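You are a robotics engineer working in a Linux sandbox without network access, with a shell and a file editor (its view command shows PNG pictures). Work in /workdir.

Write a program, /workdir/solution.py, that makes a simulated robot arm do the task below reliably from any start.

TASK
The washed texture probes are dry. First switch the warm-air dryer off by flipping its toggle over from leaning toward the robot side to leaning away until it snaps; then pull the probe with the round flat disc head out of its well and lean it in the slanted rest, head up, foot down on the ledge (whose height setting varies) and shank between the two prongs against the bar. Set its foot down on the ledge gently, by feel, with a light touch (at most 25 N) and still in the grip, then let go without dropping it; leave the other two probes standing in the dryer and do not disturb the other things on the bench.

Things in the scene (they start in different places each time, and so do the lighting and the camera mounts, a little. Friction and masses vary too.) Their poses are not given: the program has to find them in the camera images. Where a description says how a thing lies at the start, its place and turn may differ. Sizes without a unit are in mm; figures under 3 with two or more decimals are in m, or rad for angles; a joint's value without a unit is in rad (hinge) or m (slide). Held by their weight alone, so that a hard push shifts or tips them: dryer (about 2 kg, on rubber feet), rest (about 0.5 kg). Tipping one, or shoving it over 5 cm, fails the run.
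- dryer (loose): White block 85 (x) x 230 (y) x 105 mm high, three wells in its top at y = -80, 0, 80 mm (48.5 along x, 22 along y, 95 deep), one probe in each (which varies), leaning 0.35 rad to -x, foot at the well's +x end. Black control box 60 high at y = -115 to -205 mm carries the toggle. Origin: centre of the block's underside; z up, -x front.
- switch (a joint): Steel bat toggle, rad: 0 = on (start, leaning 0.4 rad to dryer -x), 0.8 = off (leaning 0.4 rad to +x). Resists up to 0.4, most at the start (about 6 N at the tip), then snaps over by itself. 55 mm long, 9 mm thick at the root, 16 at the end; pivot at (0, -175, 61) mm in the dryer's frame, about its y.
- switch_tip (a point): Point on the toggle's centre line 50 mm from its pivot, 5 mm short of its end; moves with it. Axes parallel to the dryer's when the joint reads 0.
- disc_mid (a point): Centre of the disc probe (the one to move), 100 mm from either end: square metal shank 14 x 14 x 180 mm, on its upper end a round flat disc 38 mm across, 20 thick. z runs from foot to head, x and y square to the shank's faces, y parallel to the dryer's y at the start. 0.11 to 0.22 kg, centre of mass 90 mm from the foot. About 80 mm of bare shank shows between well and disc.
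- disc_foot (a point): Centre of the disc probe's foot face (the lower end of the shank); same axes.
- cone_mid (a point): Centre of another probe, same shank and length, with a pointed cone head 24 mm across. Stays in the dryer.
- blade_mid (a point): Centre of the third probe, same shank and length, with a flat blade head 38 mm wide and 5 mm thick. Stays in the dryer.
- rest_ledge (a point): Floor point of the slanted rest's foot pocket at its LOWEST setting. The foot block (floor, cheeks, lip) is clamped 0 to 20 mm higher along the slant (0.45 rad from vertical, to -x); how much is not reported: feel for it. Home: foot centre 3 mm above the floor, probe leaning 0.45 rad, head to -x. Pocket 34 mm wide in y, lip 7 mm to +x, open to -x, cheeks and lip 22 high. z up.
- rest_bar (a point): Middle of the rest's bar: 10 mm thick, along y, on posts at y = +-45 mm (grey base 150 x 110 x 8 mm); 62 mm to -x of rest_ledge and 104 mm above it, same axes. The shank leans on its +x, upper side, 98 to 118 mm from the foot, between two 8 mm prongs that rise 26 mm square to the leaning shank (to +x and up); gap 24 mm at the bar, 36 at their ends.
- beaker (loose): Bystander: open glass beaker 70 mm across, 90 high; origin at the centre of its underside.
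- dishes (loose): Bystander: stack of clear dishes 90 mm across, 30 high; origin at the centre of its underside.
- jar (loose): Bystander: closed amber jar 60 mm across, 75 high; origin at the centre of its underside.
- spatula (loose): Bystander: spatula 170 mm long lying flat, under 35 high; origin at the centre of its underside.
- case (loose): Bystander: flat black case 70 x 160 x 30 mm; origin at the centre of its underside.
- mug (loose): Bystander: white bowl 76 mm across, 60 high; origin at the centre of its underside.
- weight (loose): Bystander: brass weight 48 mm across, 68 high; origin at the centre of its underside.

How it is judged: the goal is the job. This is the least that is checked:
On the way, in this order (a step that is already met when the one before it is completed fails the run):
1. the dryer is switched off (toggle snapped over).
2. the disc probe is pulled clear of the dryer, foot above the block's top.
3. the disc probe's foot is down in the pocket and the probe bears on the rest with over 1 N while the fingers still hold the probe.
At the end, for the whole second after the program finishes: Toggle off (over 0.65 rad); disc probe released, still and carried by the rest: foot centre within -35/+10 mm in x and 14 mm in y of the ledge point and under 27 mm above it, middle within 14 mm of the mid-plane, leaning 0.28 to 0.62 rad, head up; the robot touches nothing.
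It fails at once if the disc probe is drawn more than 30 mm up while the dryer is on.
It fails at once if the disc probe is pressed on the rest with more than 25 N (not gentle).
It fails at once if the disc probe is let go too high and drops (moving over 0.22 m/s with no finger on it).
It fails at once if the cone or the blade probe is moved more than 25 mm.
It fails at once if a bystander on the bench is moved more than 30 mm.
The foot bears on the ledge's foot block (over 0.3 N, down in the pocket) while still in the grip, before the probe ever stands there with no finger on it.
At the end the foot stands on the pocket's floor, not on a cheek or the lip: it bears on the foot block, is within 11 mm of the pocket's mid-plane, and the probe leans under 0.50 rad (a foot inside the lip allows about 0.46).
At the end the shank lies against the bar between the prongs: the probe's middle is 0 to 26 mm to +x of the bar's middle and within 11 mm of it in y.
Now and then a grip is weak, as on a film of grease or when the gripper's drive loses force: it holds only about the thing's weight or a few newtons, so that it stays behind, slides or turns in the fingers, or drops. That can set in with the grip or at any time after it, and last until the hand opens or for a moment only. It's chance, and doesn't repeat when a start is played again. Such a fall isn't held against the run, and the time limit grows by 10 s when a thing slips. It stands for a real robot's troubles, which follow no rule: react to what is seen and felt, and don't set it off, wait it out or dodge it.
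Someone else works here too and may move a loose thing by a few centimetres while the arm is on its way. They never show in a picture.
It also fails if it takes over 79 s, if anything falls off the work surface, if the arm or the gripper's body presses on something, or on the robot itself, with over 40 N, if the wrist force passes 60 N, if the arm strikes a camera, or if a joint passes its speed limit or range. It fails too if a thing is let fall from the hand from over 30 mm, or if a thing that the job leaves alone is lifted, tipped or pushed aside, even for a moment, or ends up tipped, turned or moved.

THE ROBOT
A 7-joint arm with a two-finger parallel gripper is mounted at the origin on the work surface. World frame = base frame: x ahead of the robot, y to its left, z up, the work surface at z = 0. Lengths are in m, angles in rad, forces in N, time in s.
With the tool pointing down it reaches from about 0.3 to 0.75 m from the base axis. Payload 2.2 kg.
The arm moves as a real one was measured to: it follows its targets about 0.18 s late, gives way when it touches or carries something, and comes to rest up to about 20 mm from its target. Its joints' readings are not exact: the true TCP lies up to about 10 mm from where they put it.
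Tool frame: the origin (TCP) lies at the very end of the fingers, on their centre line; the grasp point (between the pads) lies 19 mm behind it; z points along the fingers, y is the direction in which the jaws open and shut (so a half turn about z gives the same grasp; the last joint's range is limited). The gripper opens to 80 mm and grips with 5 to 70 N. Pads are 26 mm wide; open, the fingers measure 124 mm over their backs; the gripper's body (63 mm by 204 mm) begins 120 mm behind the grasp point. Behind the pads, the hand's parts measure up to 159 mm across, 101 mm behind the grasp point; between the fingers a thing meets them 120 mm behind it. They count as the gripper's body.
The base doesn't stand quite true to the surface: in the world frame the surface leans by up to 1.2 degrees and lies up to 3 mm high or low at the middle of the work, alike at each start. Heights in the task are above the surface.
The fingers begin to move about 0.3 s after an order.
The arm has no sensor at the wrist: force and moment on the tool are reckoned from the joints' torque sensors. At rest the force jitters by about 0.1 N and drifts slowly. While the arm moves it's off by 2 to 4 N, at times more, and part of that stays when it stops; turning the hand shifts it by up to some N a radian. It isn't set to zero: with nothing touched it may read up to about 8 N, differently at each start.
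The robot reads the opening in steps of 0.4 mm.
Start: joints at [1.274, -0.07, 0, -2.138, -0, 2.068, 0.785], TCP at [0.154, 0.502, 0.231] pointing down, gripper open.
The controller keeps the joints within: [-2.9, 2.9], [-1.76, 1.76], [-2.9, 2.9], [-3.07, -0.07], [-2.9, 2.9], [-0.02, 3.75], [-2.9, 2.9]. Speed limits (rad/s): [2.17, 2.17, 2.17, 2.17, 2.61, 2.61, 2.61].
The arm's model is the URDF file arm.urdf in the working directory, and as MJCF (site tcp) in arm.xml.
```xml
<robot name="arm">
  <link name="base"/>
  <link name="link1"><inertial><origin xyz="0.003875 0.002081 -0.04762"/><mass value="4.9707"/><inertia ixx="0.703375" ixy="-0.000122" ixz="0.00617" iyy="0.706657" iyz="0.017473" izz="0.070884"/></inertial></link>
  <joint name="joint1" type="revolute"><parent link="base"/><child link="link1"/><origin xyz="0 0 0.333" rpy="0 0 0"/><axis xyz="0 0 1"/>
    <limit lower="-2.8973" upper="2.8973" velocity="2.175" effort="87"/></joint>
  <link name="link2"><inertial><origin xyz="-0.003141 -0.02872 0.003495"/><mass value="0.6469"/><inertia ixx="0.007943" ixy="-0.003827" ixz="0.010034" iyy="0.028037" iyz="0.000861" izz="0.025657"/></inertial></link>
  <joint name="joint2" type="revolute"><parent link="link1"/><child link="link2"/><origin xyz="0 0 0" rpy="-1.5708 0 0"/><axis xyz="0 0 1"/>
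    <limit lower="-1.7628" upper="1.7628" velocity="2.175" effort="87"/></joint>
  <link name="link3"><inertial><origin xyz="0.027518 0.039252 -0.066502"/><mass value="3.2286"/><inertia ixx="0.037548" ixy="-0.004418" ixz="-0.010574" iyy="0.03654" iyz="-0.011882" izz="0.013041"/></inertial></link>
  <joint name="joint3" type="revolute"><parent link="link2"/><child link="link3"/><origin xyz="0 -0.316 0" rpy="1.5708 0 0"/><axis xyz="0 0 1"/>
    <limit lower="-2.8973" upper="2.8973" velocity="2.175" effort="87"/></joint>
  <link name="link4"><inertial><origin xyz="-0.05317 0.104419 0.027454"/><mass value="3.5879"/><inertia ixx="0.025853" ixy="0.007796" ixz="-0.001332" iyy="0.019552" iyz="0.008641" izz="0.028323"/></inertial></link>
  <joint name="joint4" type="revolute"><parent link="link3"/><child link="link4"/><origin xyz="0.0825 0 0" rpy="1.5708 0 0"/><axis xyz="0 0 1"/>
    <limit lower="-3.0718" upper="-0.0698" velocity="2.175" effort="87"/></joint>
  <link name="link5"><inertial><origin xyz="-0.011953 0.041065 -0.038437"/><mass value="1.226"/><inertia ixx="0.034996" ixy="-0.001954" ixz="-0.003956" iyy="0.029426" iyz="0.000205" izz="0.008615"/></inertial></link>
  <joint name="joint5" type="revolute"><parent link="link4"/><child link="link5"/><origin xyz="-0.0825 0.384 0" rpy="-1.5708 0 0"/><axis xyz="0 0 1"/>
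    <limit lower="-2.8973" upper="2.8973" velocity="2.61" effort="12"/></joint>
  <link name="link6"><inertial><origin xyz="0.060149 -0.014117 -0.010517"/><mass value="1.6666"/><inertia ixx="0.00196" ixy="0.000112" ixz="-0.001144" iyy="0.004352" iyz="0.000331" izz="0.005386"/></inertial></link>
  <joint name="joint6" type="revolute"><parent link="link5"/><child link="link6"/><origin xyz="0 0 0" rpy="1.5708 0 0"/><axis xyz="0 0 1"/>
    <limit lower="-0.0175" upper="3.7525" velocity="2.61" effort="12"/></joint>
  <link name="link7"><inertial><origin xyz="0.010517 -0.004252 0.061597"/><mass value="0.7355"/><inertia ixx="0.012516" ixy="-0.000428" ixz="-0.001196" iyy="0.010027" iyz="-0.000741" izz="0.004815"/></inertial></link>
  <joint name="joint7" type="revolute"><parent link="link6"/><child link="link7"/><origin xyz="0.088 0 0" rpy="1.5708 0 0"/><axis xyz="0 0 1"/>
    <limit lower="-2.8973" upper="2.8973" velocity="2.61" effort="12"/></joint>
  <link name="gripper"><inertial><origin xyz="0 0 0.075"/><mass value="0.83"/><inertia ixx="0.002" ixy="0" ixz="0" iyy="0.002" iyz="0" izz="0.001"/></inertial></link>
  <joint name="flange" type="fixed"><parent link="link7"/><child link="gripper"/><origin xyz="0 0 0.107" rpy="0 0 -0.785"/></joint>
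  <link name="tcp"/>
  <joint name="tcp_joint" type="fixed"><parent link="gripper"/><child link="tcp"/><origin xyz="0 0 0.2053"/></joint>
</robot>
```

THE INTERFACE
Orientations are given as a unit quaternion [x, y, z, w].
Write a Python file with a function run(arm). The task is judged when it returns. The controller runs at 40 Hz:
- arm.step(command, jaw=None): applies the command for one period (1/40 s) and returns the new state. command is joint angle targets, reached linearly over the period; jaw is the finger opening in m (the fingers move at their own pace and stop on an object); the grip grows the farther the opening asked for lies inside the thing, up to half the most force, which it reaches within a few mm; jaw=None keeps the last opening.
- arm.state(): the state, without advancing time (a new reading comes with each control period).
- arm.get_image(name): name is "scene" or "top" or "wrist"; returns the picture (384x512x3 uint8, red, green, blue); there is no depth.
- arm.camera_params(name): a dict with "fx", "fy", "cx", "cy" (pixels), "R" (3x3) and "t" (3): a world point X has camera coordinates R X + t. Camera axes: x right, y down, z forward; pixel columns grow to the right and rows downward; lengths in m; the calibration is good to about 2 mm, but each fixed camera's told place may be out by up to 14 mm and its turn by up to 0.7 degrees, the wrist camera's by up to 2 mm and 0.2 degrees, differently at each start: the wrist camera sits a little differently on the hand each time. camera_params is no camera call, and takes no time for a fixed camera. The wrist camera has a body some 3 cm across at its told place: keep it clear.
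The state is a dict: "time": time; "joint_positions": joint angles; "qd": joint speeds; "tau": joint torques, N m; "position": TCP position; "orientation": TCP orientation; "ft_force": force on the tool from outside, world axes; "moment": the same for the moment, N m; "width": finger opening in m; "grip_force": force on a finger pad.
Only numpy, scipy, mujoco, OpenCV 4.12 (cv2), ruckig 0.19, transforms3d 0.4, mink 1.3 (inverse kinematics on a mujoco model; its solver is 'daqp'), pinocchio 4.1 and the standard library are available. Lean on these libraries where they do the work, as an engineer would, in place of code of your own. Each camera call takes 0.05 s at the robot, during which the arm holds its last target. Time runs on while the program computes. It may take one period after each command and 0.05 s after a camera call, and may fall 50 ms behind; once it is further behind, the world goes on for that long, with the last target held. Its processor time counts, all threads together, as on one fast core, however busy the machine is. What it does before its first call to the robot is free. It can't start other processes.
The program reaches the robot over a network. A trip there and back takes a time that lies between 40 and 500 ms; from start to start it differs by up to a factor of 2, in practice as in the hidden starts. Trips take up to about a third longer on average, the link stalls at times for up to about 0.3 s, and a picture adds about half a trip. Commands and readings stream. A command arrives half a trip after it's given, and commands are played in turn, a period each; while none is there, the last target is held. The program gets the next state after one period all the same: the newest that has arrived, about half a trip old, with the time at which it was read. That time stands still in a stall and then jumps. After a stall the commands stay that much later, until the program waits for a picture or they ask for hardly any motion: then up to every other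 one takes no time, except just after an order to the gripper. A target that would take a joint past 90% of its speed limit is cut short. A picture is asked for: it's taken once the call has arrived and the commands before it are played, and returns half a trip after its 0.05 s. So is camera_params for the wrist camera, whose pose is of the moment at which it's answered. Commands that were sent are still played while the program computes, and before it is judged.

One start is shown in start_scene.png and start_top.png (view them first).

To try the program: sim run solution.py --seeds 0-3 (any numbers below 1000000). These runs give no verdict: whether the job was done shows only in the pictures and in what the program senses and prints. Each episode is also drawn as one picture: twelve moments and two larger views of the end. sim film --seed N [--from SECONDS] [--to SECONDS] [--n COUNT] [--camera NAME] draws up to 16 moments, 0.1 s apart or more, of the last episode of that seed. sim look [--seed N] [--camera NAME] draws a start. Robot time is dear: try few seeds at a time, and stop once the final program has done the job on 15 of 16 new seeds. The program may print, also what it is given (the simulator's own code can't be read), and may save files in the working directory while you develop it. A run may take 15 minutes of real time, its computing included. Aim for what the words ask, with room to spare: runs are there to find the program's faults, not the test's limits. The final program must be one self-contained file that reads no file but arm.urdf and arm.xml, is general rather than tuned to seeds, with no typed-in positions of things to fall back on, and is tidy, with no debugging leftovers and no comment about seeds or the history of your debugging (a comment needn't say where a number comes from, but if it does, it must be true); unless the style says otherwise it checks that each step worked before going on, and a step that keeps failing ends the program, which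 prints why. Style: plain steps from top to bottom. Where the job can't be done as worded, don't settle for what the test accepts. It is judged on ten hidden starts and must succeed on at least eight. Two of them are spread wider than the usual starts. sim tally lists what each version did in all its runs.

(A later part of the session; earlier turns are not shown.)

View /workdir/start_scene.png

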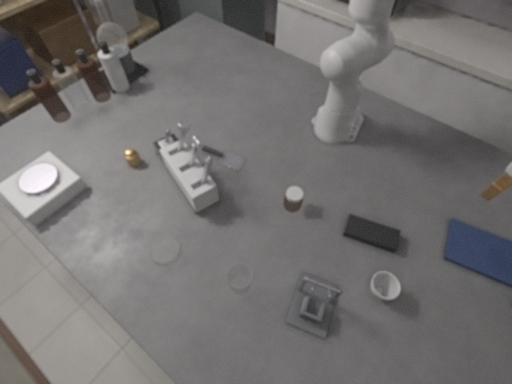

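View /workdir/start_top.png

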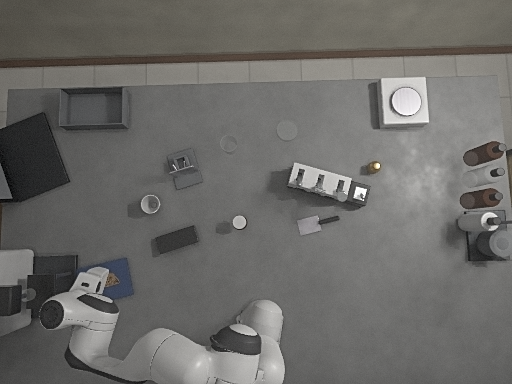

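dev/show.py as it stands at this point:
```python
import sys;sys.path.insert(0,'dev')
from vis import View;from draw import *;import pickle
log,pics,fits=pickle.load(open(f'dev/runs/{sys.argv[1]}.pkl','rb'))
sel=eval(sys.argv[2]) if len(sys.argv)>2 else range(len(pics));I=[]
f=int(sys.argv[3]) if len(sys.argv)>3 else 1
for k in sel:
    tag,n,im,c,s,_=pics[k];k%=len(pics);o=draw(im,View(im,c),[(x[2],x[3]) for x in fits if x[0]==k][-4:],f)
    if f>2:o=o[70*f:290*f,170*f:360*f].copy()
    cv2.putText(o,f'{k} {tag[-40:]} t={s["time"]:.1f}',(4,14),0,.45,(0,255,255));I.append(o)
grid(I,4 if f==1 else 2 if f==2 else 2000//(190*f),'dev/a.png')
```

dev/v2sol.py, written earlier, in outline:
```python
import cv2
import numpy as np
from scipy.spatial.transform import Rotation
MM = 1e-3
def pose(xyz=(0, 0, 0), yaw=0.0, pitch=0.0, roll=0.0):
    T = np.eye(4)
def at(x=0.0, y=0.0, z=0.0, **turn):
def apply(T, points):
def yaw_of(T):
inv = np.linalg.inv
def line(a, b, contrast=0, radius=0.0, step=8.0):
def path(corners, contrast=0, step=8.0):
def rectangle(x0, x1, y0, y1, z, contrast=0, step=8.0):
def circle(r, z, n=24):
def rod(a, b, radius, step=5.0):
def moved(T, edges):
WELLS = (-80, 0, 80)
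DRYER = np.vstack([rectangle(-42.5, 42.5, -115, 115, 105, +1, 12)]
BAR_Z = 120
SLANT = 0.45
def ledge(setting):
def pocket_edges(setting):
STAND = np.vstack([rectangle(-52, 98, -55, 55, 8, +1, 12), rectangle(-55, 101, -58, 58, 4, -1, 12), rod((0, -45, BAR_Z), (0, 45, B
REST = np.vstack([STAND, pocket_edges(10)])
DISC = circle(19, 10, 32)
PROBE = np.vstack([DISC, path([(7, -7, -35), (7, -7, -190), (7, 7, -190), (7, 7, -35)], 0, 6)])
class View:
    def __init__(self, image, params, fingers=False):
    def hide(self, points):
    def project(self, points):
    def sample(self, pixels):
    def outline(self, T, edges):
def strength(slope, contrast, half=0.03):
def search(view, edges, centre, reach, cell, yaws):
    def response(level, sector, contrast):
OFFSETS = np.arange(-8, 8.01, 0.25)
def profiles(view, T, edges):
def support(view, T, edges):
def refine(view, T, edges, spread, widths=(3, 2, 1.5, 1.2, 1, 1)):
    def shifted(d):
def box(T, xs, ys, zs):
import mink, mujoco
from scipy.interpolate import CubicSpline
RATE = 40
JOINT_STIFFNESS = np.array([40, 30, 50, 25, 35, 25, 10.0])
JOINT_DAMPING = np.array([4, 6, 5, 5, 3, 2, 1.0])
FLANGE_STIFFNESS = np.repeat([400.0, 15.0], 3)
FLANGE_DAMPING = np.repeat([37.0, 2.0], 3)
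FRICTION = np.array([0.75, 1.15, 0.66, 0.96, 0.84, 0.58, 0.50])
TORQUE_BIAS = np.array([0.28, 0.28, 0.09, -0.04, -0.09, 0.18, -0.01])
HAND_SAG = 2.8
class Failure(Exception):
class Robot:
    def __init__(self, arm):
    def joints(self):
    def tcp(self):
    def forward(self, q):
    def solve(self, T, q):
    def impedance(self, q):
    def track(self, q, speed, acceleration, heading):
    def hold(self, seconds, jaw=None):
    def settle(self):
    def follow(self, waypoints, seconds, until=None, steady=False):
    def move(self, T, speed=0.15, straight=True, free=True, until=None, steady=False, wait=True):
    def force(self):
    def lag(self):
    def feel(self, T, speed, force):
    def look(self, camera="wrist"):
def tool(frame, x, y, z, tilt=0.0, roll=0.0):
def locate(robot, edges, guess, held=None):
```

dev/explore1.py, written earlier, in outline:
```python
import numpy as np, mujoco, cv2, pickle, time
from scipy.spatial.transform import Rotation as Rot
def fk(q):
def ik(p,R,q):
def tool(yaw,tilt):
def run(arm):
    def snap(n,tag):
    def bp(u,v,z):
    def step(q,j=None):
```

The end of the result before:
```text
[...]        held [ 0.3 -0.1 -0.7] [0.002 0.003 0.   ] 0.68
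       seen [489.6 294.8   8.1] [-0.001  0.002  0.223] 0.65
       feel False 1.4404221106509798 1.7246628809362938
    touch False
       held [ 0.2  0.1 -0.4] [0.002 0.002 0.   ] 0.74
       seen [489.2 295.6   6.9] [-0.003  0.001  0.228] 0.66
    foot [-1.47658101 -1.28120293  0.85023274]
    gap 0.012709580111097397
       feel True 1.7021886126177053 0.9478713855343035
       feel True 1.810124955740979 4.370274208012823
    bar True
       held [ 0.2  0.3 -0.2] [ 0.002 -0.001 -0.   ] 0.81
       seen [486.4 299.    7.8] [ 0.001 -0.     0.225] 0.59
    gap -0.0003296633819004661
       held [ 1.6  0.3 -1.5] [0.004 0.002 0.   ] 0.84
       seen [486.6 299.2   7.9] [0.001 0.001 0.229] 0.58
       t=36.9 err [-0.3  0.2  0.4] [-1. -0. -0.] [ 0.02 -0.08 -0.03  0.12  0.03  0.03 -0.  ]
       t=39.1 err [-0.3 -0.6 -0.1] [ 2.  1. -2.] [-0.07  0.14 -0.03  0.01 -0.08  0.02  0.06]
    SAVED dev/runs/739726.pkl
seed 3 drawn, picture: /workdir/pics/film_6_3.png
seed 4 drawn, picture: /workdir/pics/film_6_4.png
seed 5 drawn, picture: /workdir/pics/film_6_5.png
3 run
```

```bash
cd /workdir; python3 dev/show.py b_3 "[1,2,3,7,8,9,10,11,12,13,14,15,16,17,18,19,20,21,22]" ; cp dev/a.png dev/b.png; python3 dev/show.py b_5 "[1,3,9,11,13,15,16,17,18]" 3
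```

View /workdir/dev/b.png

View /workdir/dev/a.png

```text
Traceback (most recent call last):
  File "/workdir/dev/show.py", line 7, in <module>
    tag,n,im,c,s,_=pics[k];k%=len(pics);o=draw(im,View(im,c),[(x[2],x[3]) for x in fits if x[0]==k][-4:],f)
                   ~~~~^^^
IndexError: list index out of range
```

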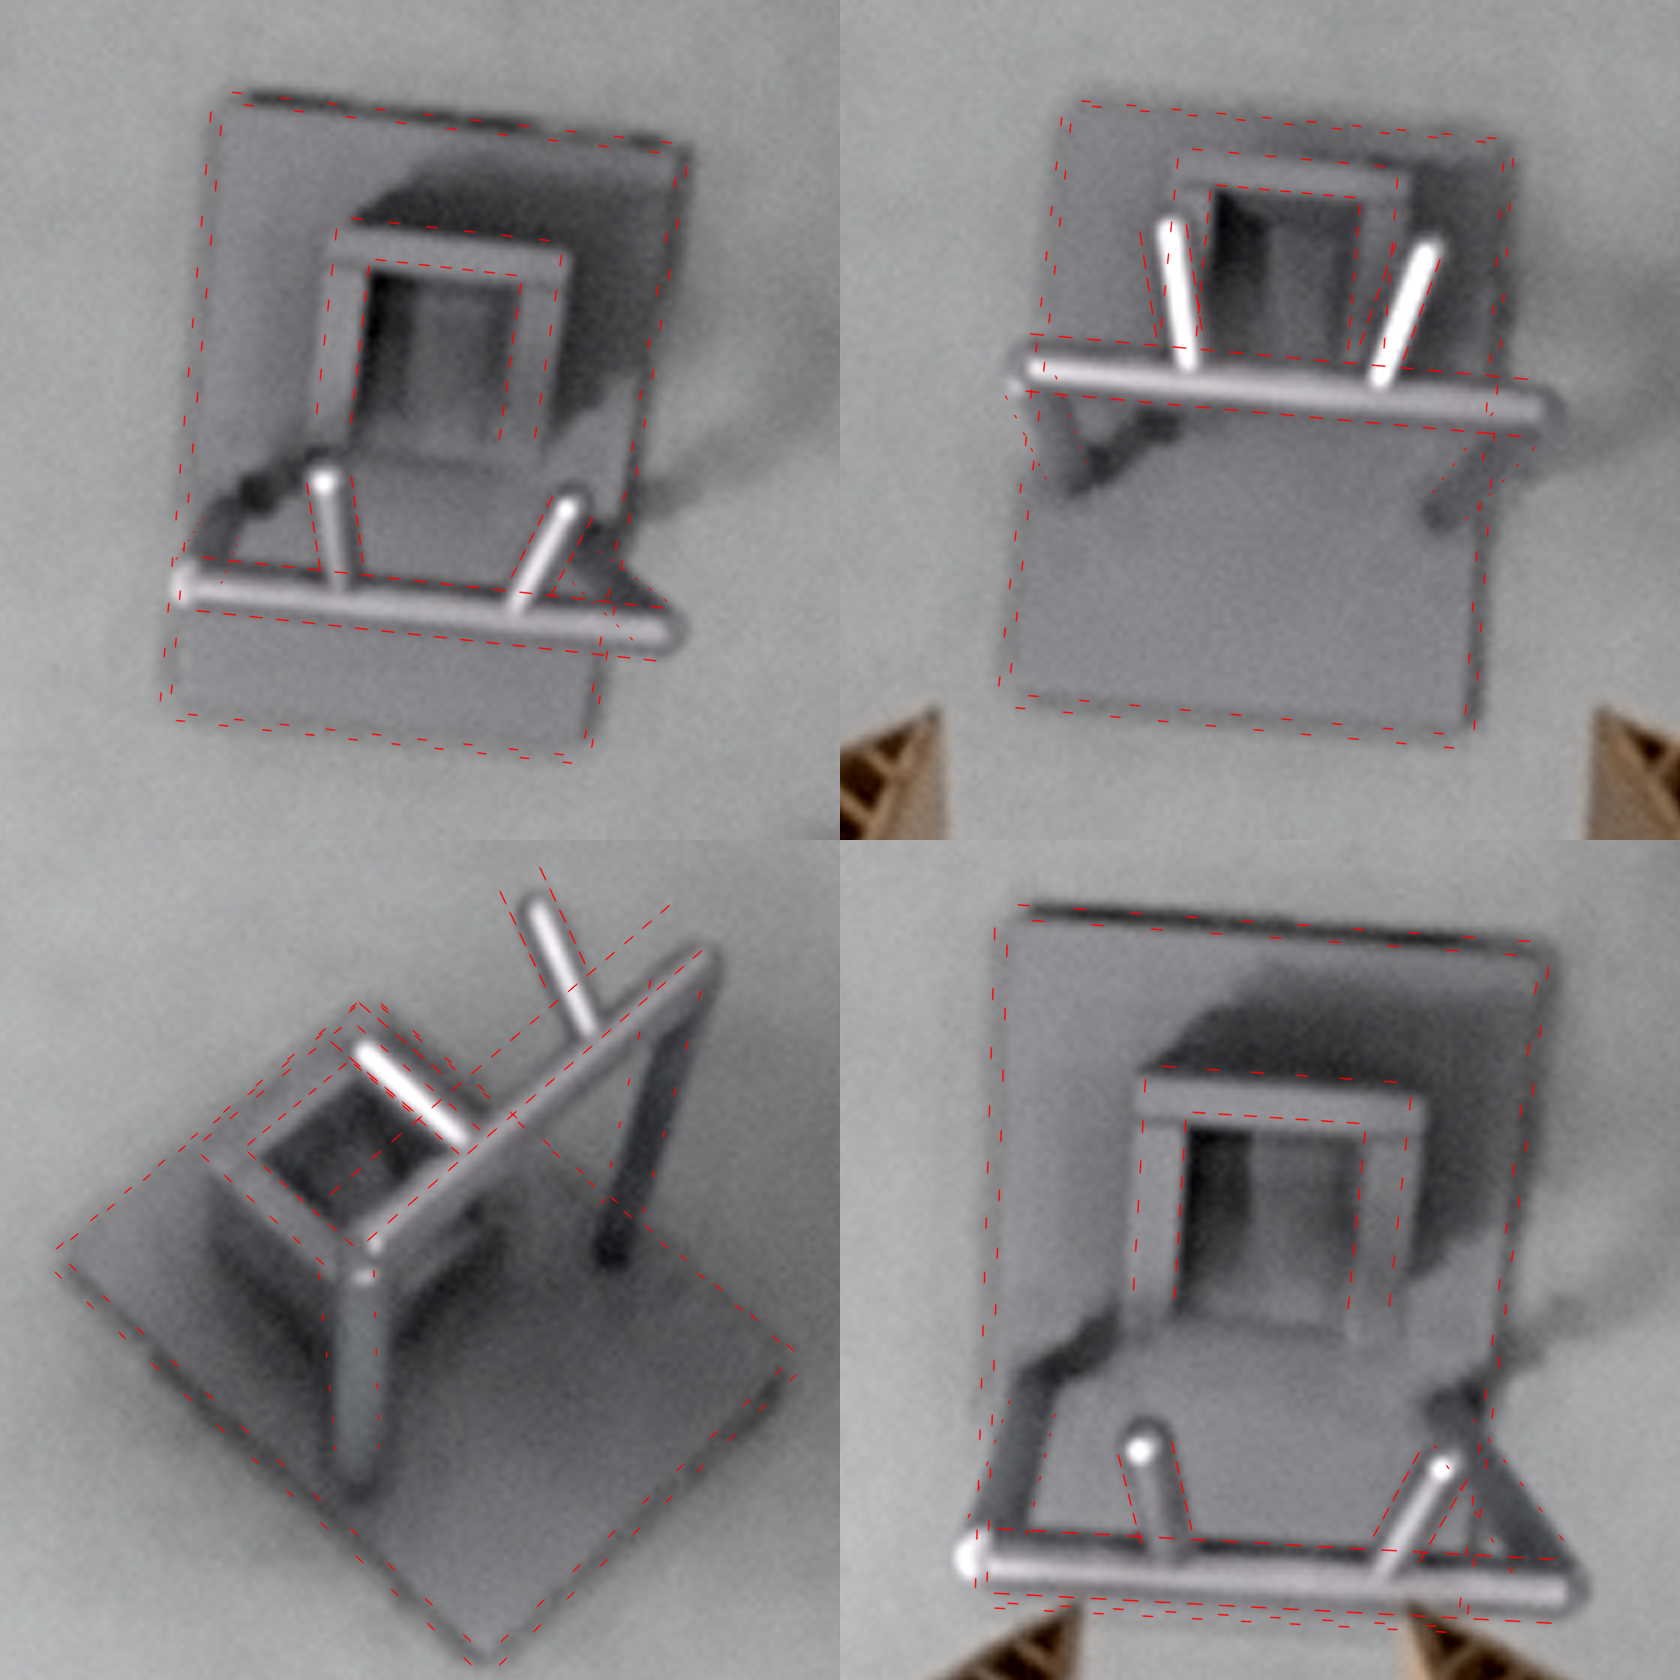

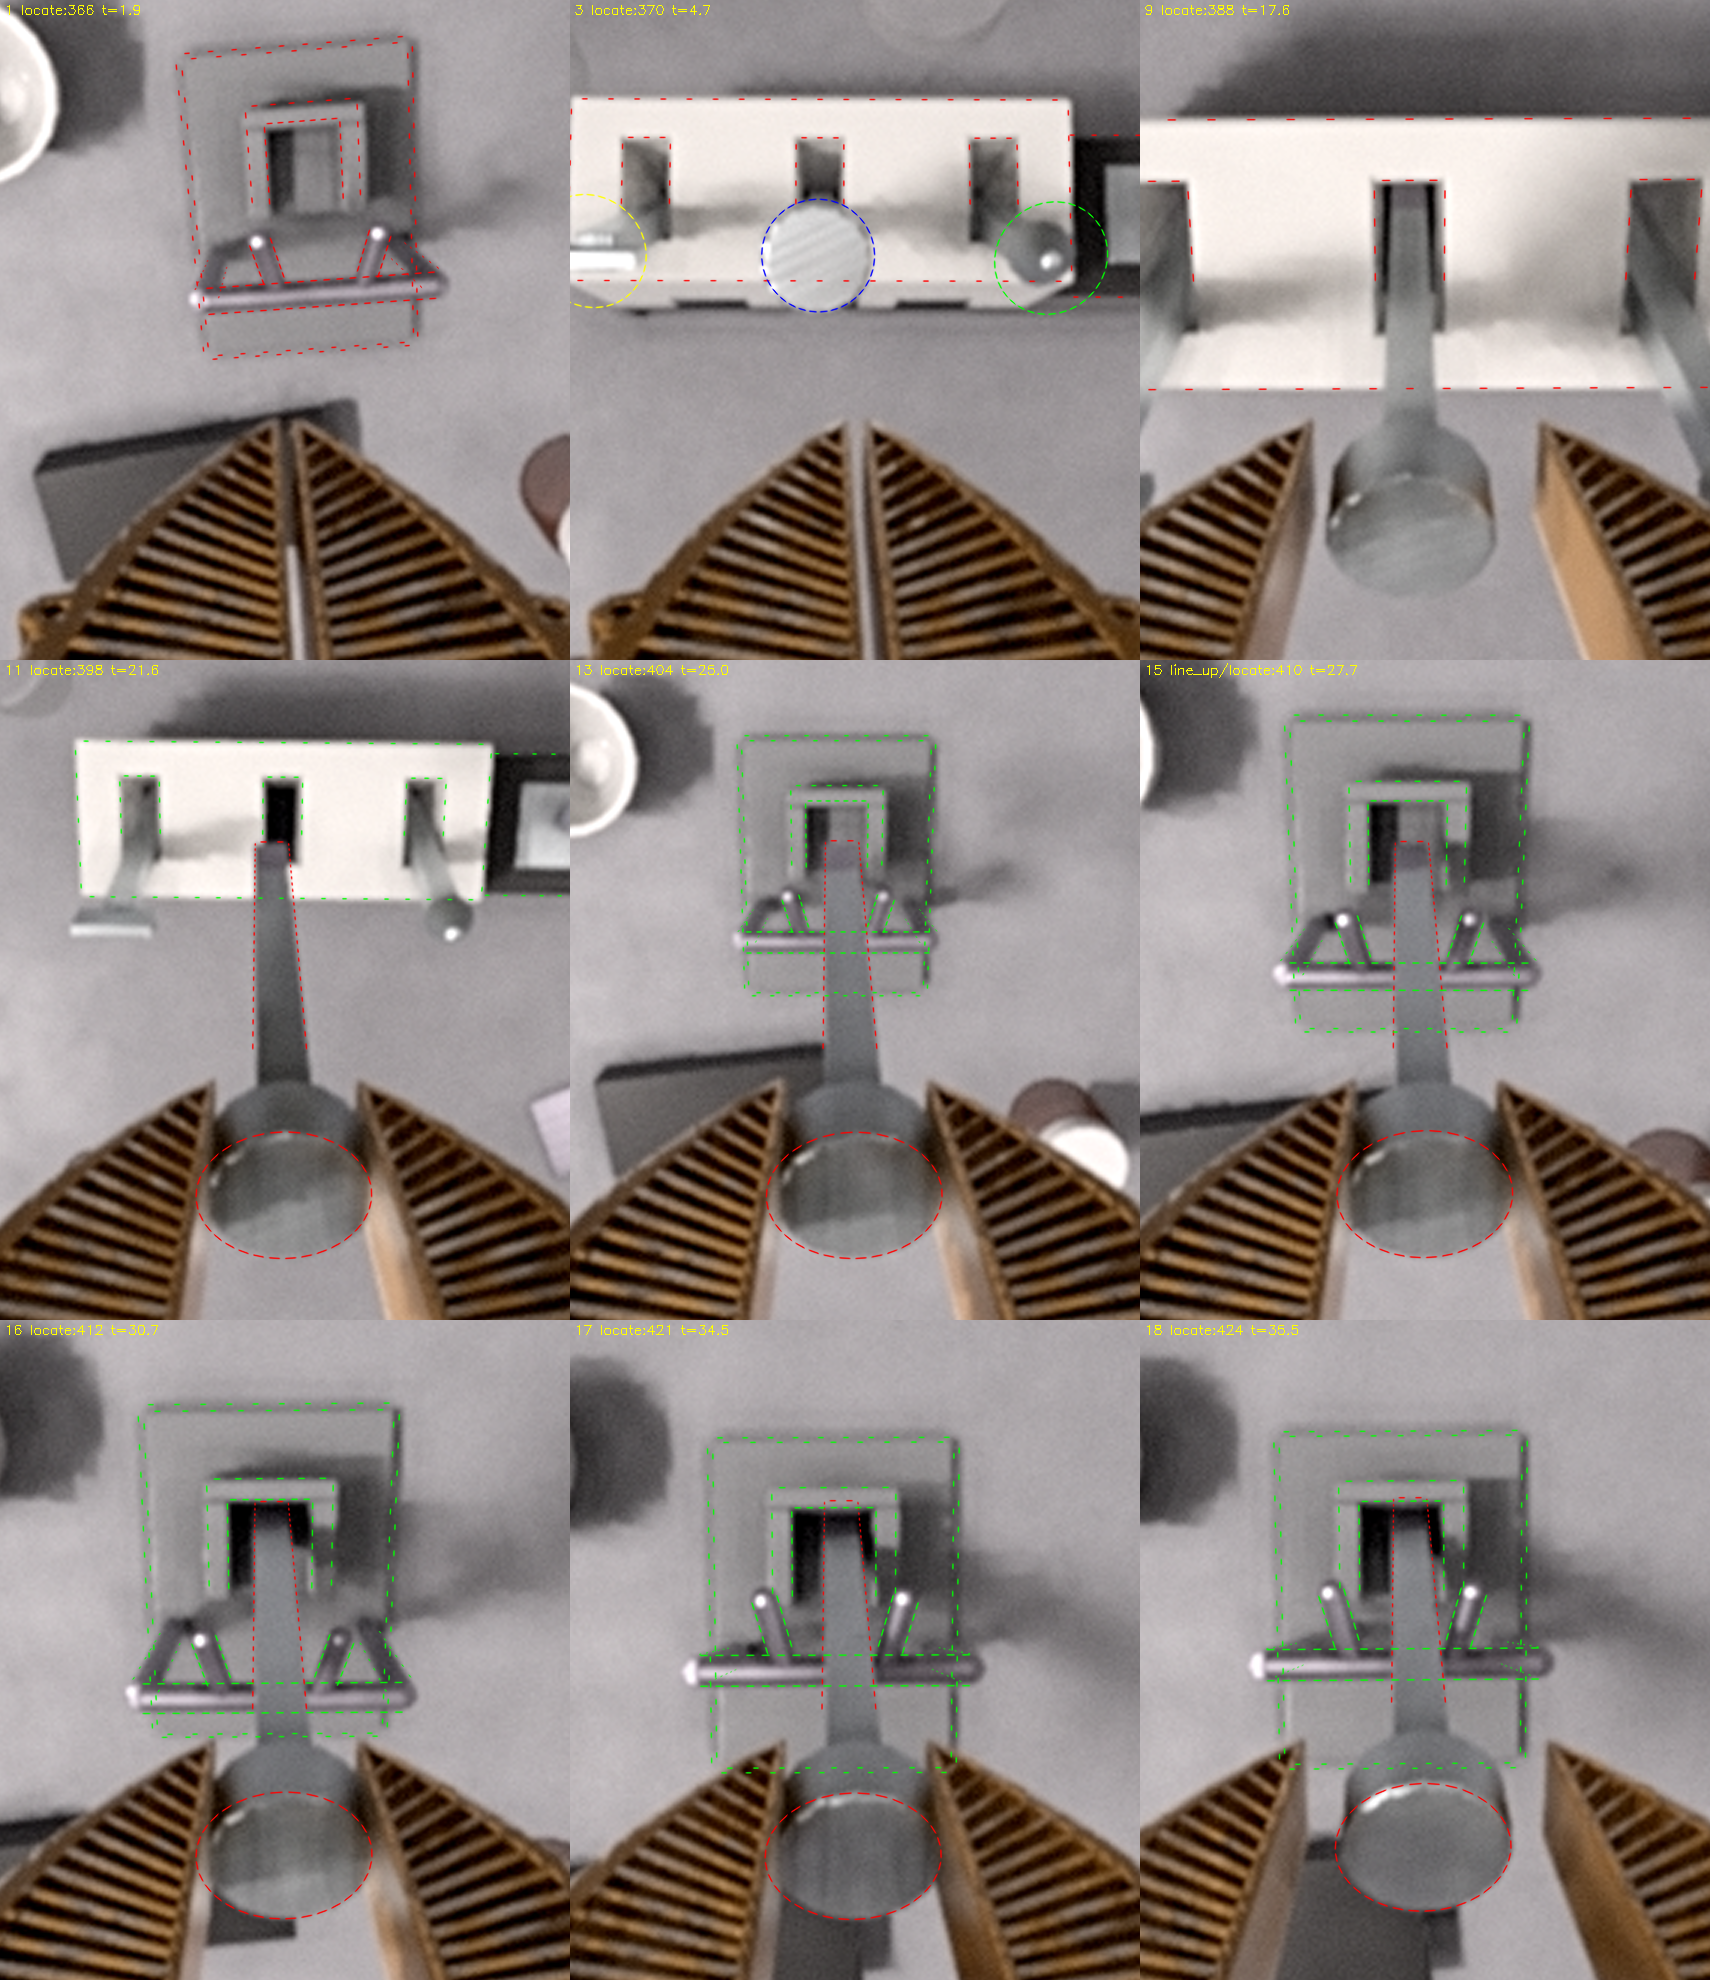

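```bash
cd /workdir; cat > dev/calib.py <<'EOF'
import sys;sys.path.insert(0,'dev')
from v2sol import *;import pickle,glob
from explore1 import fk
from scipy.optimize import least_squares
np.set_printoptions(precision=2,suppress=True,linewidth=200)
obs=[];ep=0;grp=[]
def FK(q): p,R=fk(q);T=np.eye(4);T[:3,:3]=R;T[:3,3]=p;return T
def add(pic,T,E,g):
    tag,n,im,c,s=pic[:5];v=View(im,c,True);isd=len(E)==len(DRYER)
    if isd: T,q=refine(v,T,E,[.01,.01,.01,.03,.03,.03]);P=np.array([(x,y,105) for x in(-42,42) for y in (-115,0,115)]+[(x,-205,60) for x in(-42,42)])*MM
    else: P=np.array([(0,-40,BAR_Z),(0,40,BAR_Z),(69,0,45)])*MM
    uv=v.project(apply(T,P));ok=(uv[:,0]>0)&(uv[:,0]<512)
    q=np.array(s['joint_positions']);obs.append(dict(q=q,v=v,mount=inv(FK(q))@inv(v.world_to_camera),P=P[ok],uv=uv[ok],ep=ep,g=g,w=1 if isd else .7,T=T,tau=s['tau']))
for f in ['e1','e2']:
    pics=pickle.load(open(f'dev/{f}.pkl','rb'))[1];grp.append(None)
    for p in pics[:: 1 if f=='e1' else 3]:
        if p[1]=='wrist' and p[0][:3]=='dry':
            c,y=((.66,-.21,0),-.74) if f=='e1' else ((.61,-.17,0),-.54)
            T,_=search(View(p[2],p[3],True),DRYER,c,(.06,.06),.002,y+np.arange(-.2,.21,.04));add(p,T,DRYER,len(grp)-1);grp[-1]=T
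    ep+=1
for f in sorted(glob.glob(sys.argv[1])):
    log,pics,fits=pickle.load(open(f,'rb'));cur={}
    for k,T0,T,E,q in fits:
        if len(E)<110 or pics[k][1]!='wrist' or not (len(E)==len(DRYER) or E[:,6].any()): continue
        key=len(E)==len(DRYER)
        if key not in cur or np.linalg.norm((grp[cur[key]]-T)[:2,3])>.016: grp.append(T);cur[key]=len(grp)-1
        add(pics[k],T,E,cur[key])
    ep+=1
print(len(obs),len(grp),ep)
def res(x,mode):
    dq=x[:7];sag=x[7:14]*mode[0];amp=x[14:28].reshape(2,7)*mode[1];pl=x[28:31];cam=x[31:31+6*ep].reshape(-1,6);G=x[31+6*ep:].reshape(-1,3);r=[]
    plane=pose((.55,0,pl[0]),0,pl[1],pl[2])@pose((-.55,0,0))
    for o in obs:
        C=FK(o['q']+dq-sag*o['tau']*.01+amp[0]*np.sin(o['q'])+amp[1]*np.cos(o['q']))@o['mount']@pose(cam[o['ep'],:3],*cam[o['ep'],3:]);g=G[o['g']]
        p=apply(inv(C)@plane@pose((g[0],g[1],0),g[2]),o['P']);r.append(o['w']*(p[:,:2]/p[:,2:]*o['v'].focal+o['v'].principal-o['uv']).ravel())
    return np.concatenate(r+[x[:28]/.05,(cam/np.repeat([.001,.002],3)).ravel()*.6])
x0=np.r_[np.zeros(31+6*ep),np.array([[T[0,3],T[1,3],yaw_of(T)] for T in grp]).ravel()]
for mode in [(0,0),(1,0),(1,1)]:
    s=least_squares(res,x0,args=(mode,),loss='soft_l1',max_nfev=15);x=s.x;n=-28-6*ep
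    print(mode,'rms px',np.std(s.fun[:n]).round(2),'dq',x[:7]*1e3,'sag',x[7:14]*1e3,'amp',x[14:28]*1e3,'plane',x[28:31]*1e3);print((x[31:31+6*ep].reshape(-1,6)*1e3))
EOF
python3 dev/calib.py 'dev/runs/b_*.pkl'
```

```text
43 5 5
(0, 0) rms px 0.37 dq [ -0.     8.96   9.04   7.01  25.87  -8.43 -13.  ] sag [-0. -0. -0.  0. -0.  0.  0.] amp [-0. -0.  0. -0.  0.  0.  0.  0. -0.  0.  0.  0.  0.  0.] plane [-1.08 -2.93 14.38]
[[-0.   -0.01  1.1   1.38  4.86 -0.12]
 [-0.23  0.01  4.9   0.71  8.05  1.69]
 [-0.01 -0.08  0.75 -0.07 -0.02  1.62]
 [ 0.02  0.62 -9.92  0.04  0.48  1.21]
 [ 0.    0.17 -0.7  -0.28 -0.61  2.9 ]]
(1, 0) rms px 0.37 dq [  0.    21.9   10.35   9.86  25.05  -8.08 -11.45] sag [ 28.82 -29.23  -1.59  -0.47  -1.85  16.85   5.5 ] amp [ 0. -0. -0.  0. -0.  0.  0.  0. -0.  0. -0. -0. -0. -0.] plane [-1.66 -2.16 13.37]
[[-0.01 -0.01  1.54  1.5   4.31 -0.27]
 [-0.12  0.06  4.26  0.39  4.47  1.67]
 [-0.01 -0.19  1.32 -0.07 -0.18  1.3 ]
 [ 0.02  0.55 -8.53 -0.07  0.24  1.22]
 [ 0.01  0.13 -0.58 -0.3  -0.75  2.76]]
(1, 1) rms px 0.36 dq [ 0.   28.27 25.06 14.84 16.49  5.24 -2.11] sag [ 21.28 -40.58   3.14  -3.34  -4.27  19.63   4.49] amp [ -8.17  -3.55   3.99   9.15   3.46  -6.56  -9.43  20.39  -5.93 -16.66  -0.76   9.14   2.75   1.42] plane [ 1.05 -6.27 15.62]
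[[-0.01  0.    1.22  1.41  4.32 -0.78]
 [-0.1   0.06  2.57  0.57  3.74  1.44]
 [ 0.01 -0.14  0.78  0.33  0.53  1.06]
 [ 0.01  0.61 -9.21 -0.14  0.49  0.66]
 [ 0.01  0.25 -1.03 -0.41 -0.49  2.78]]
```

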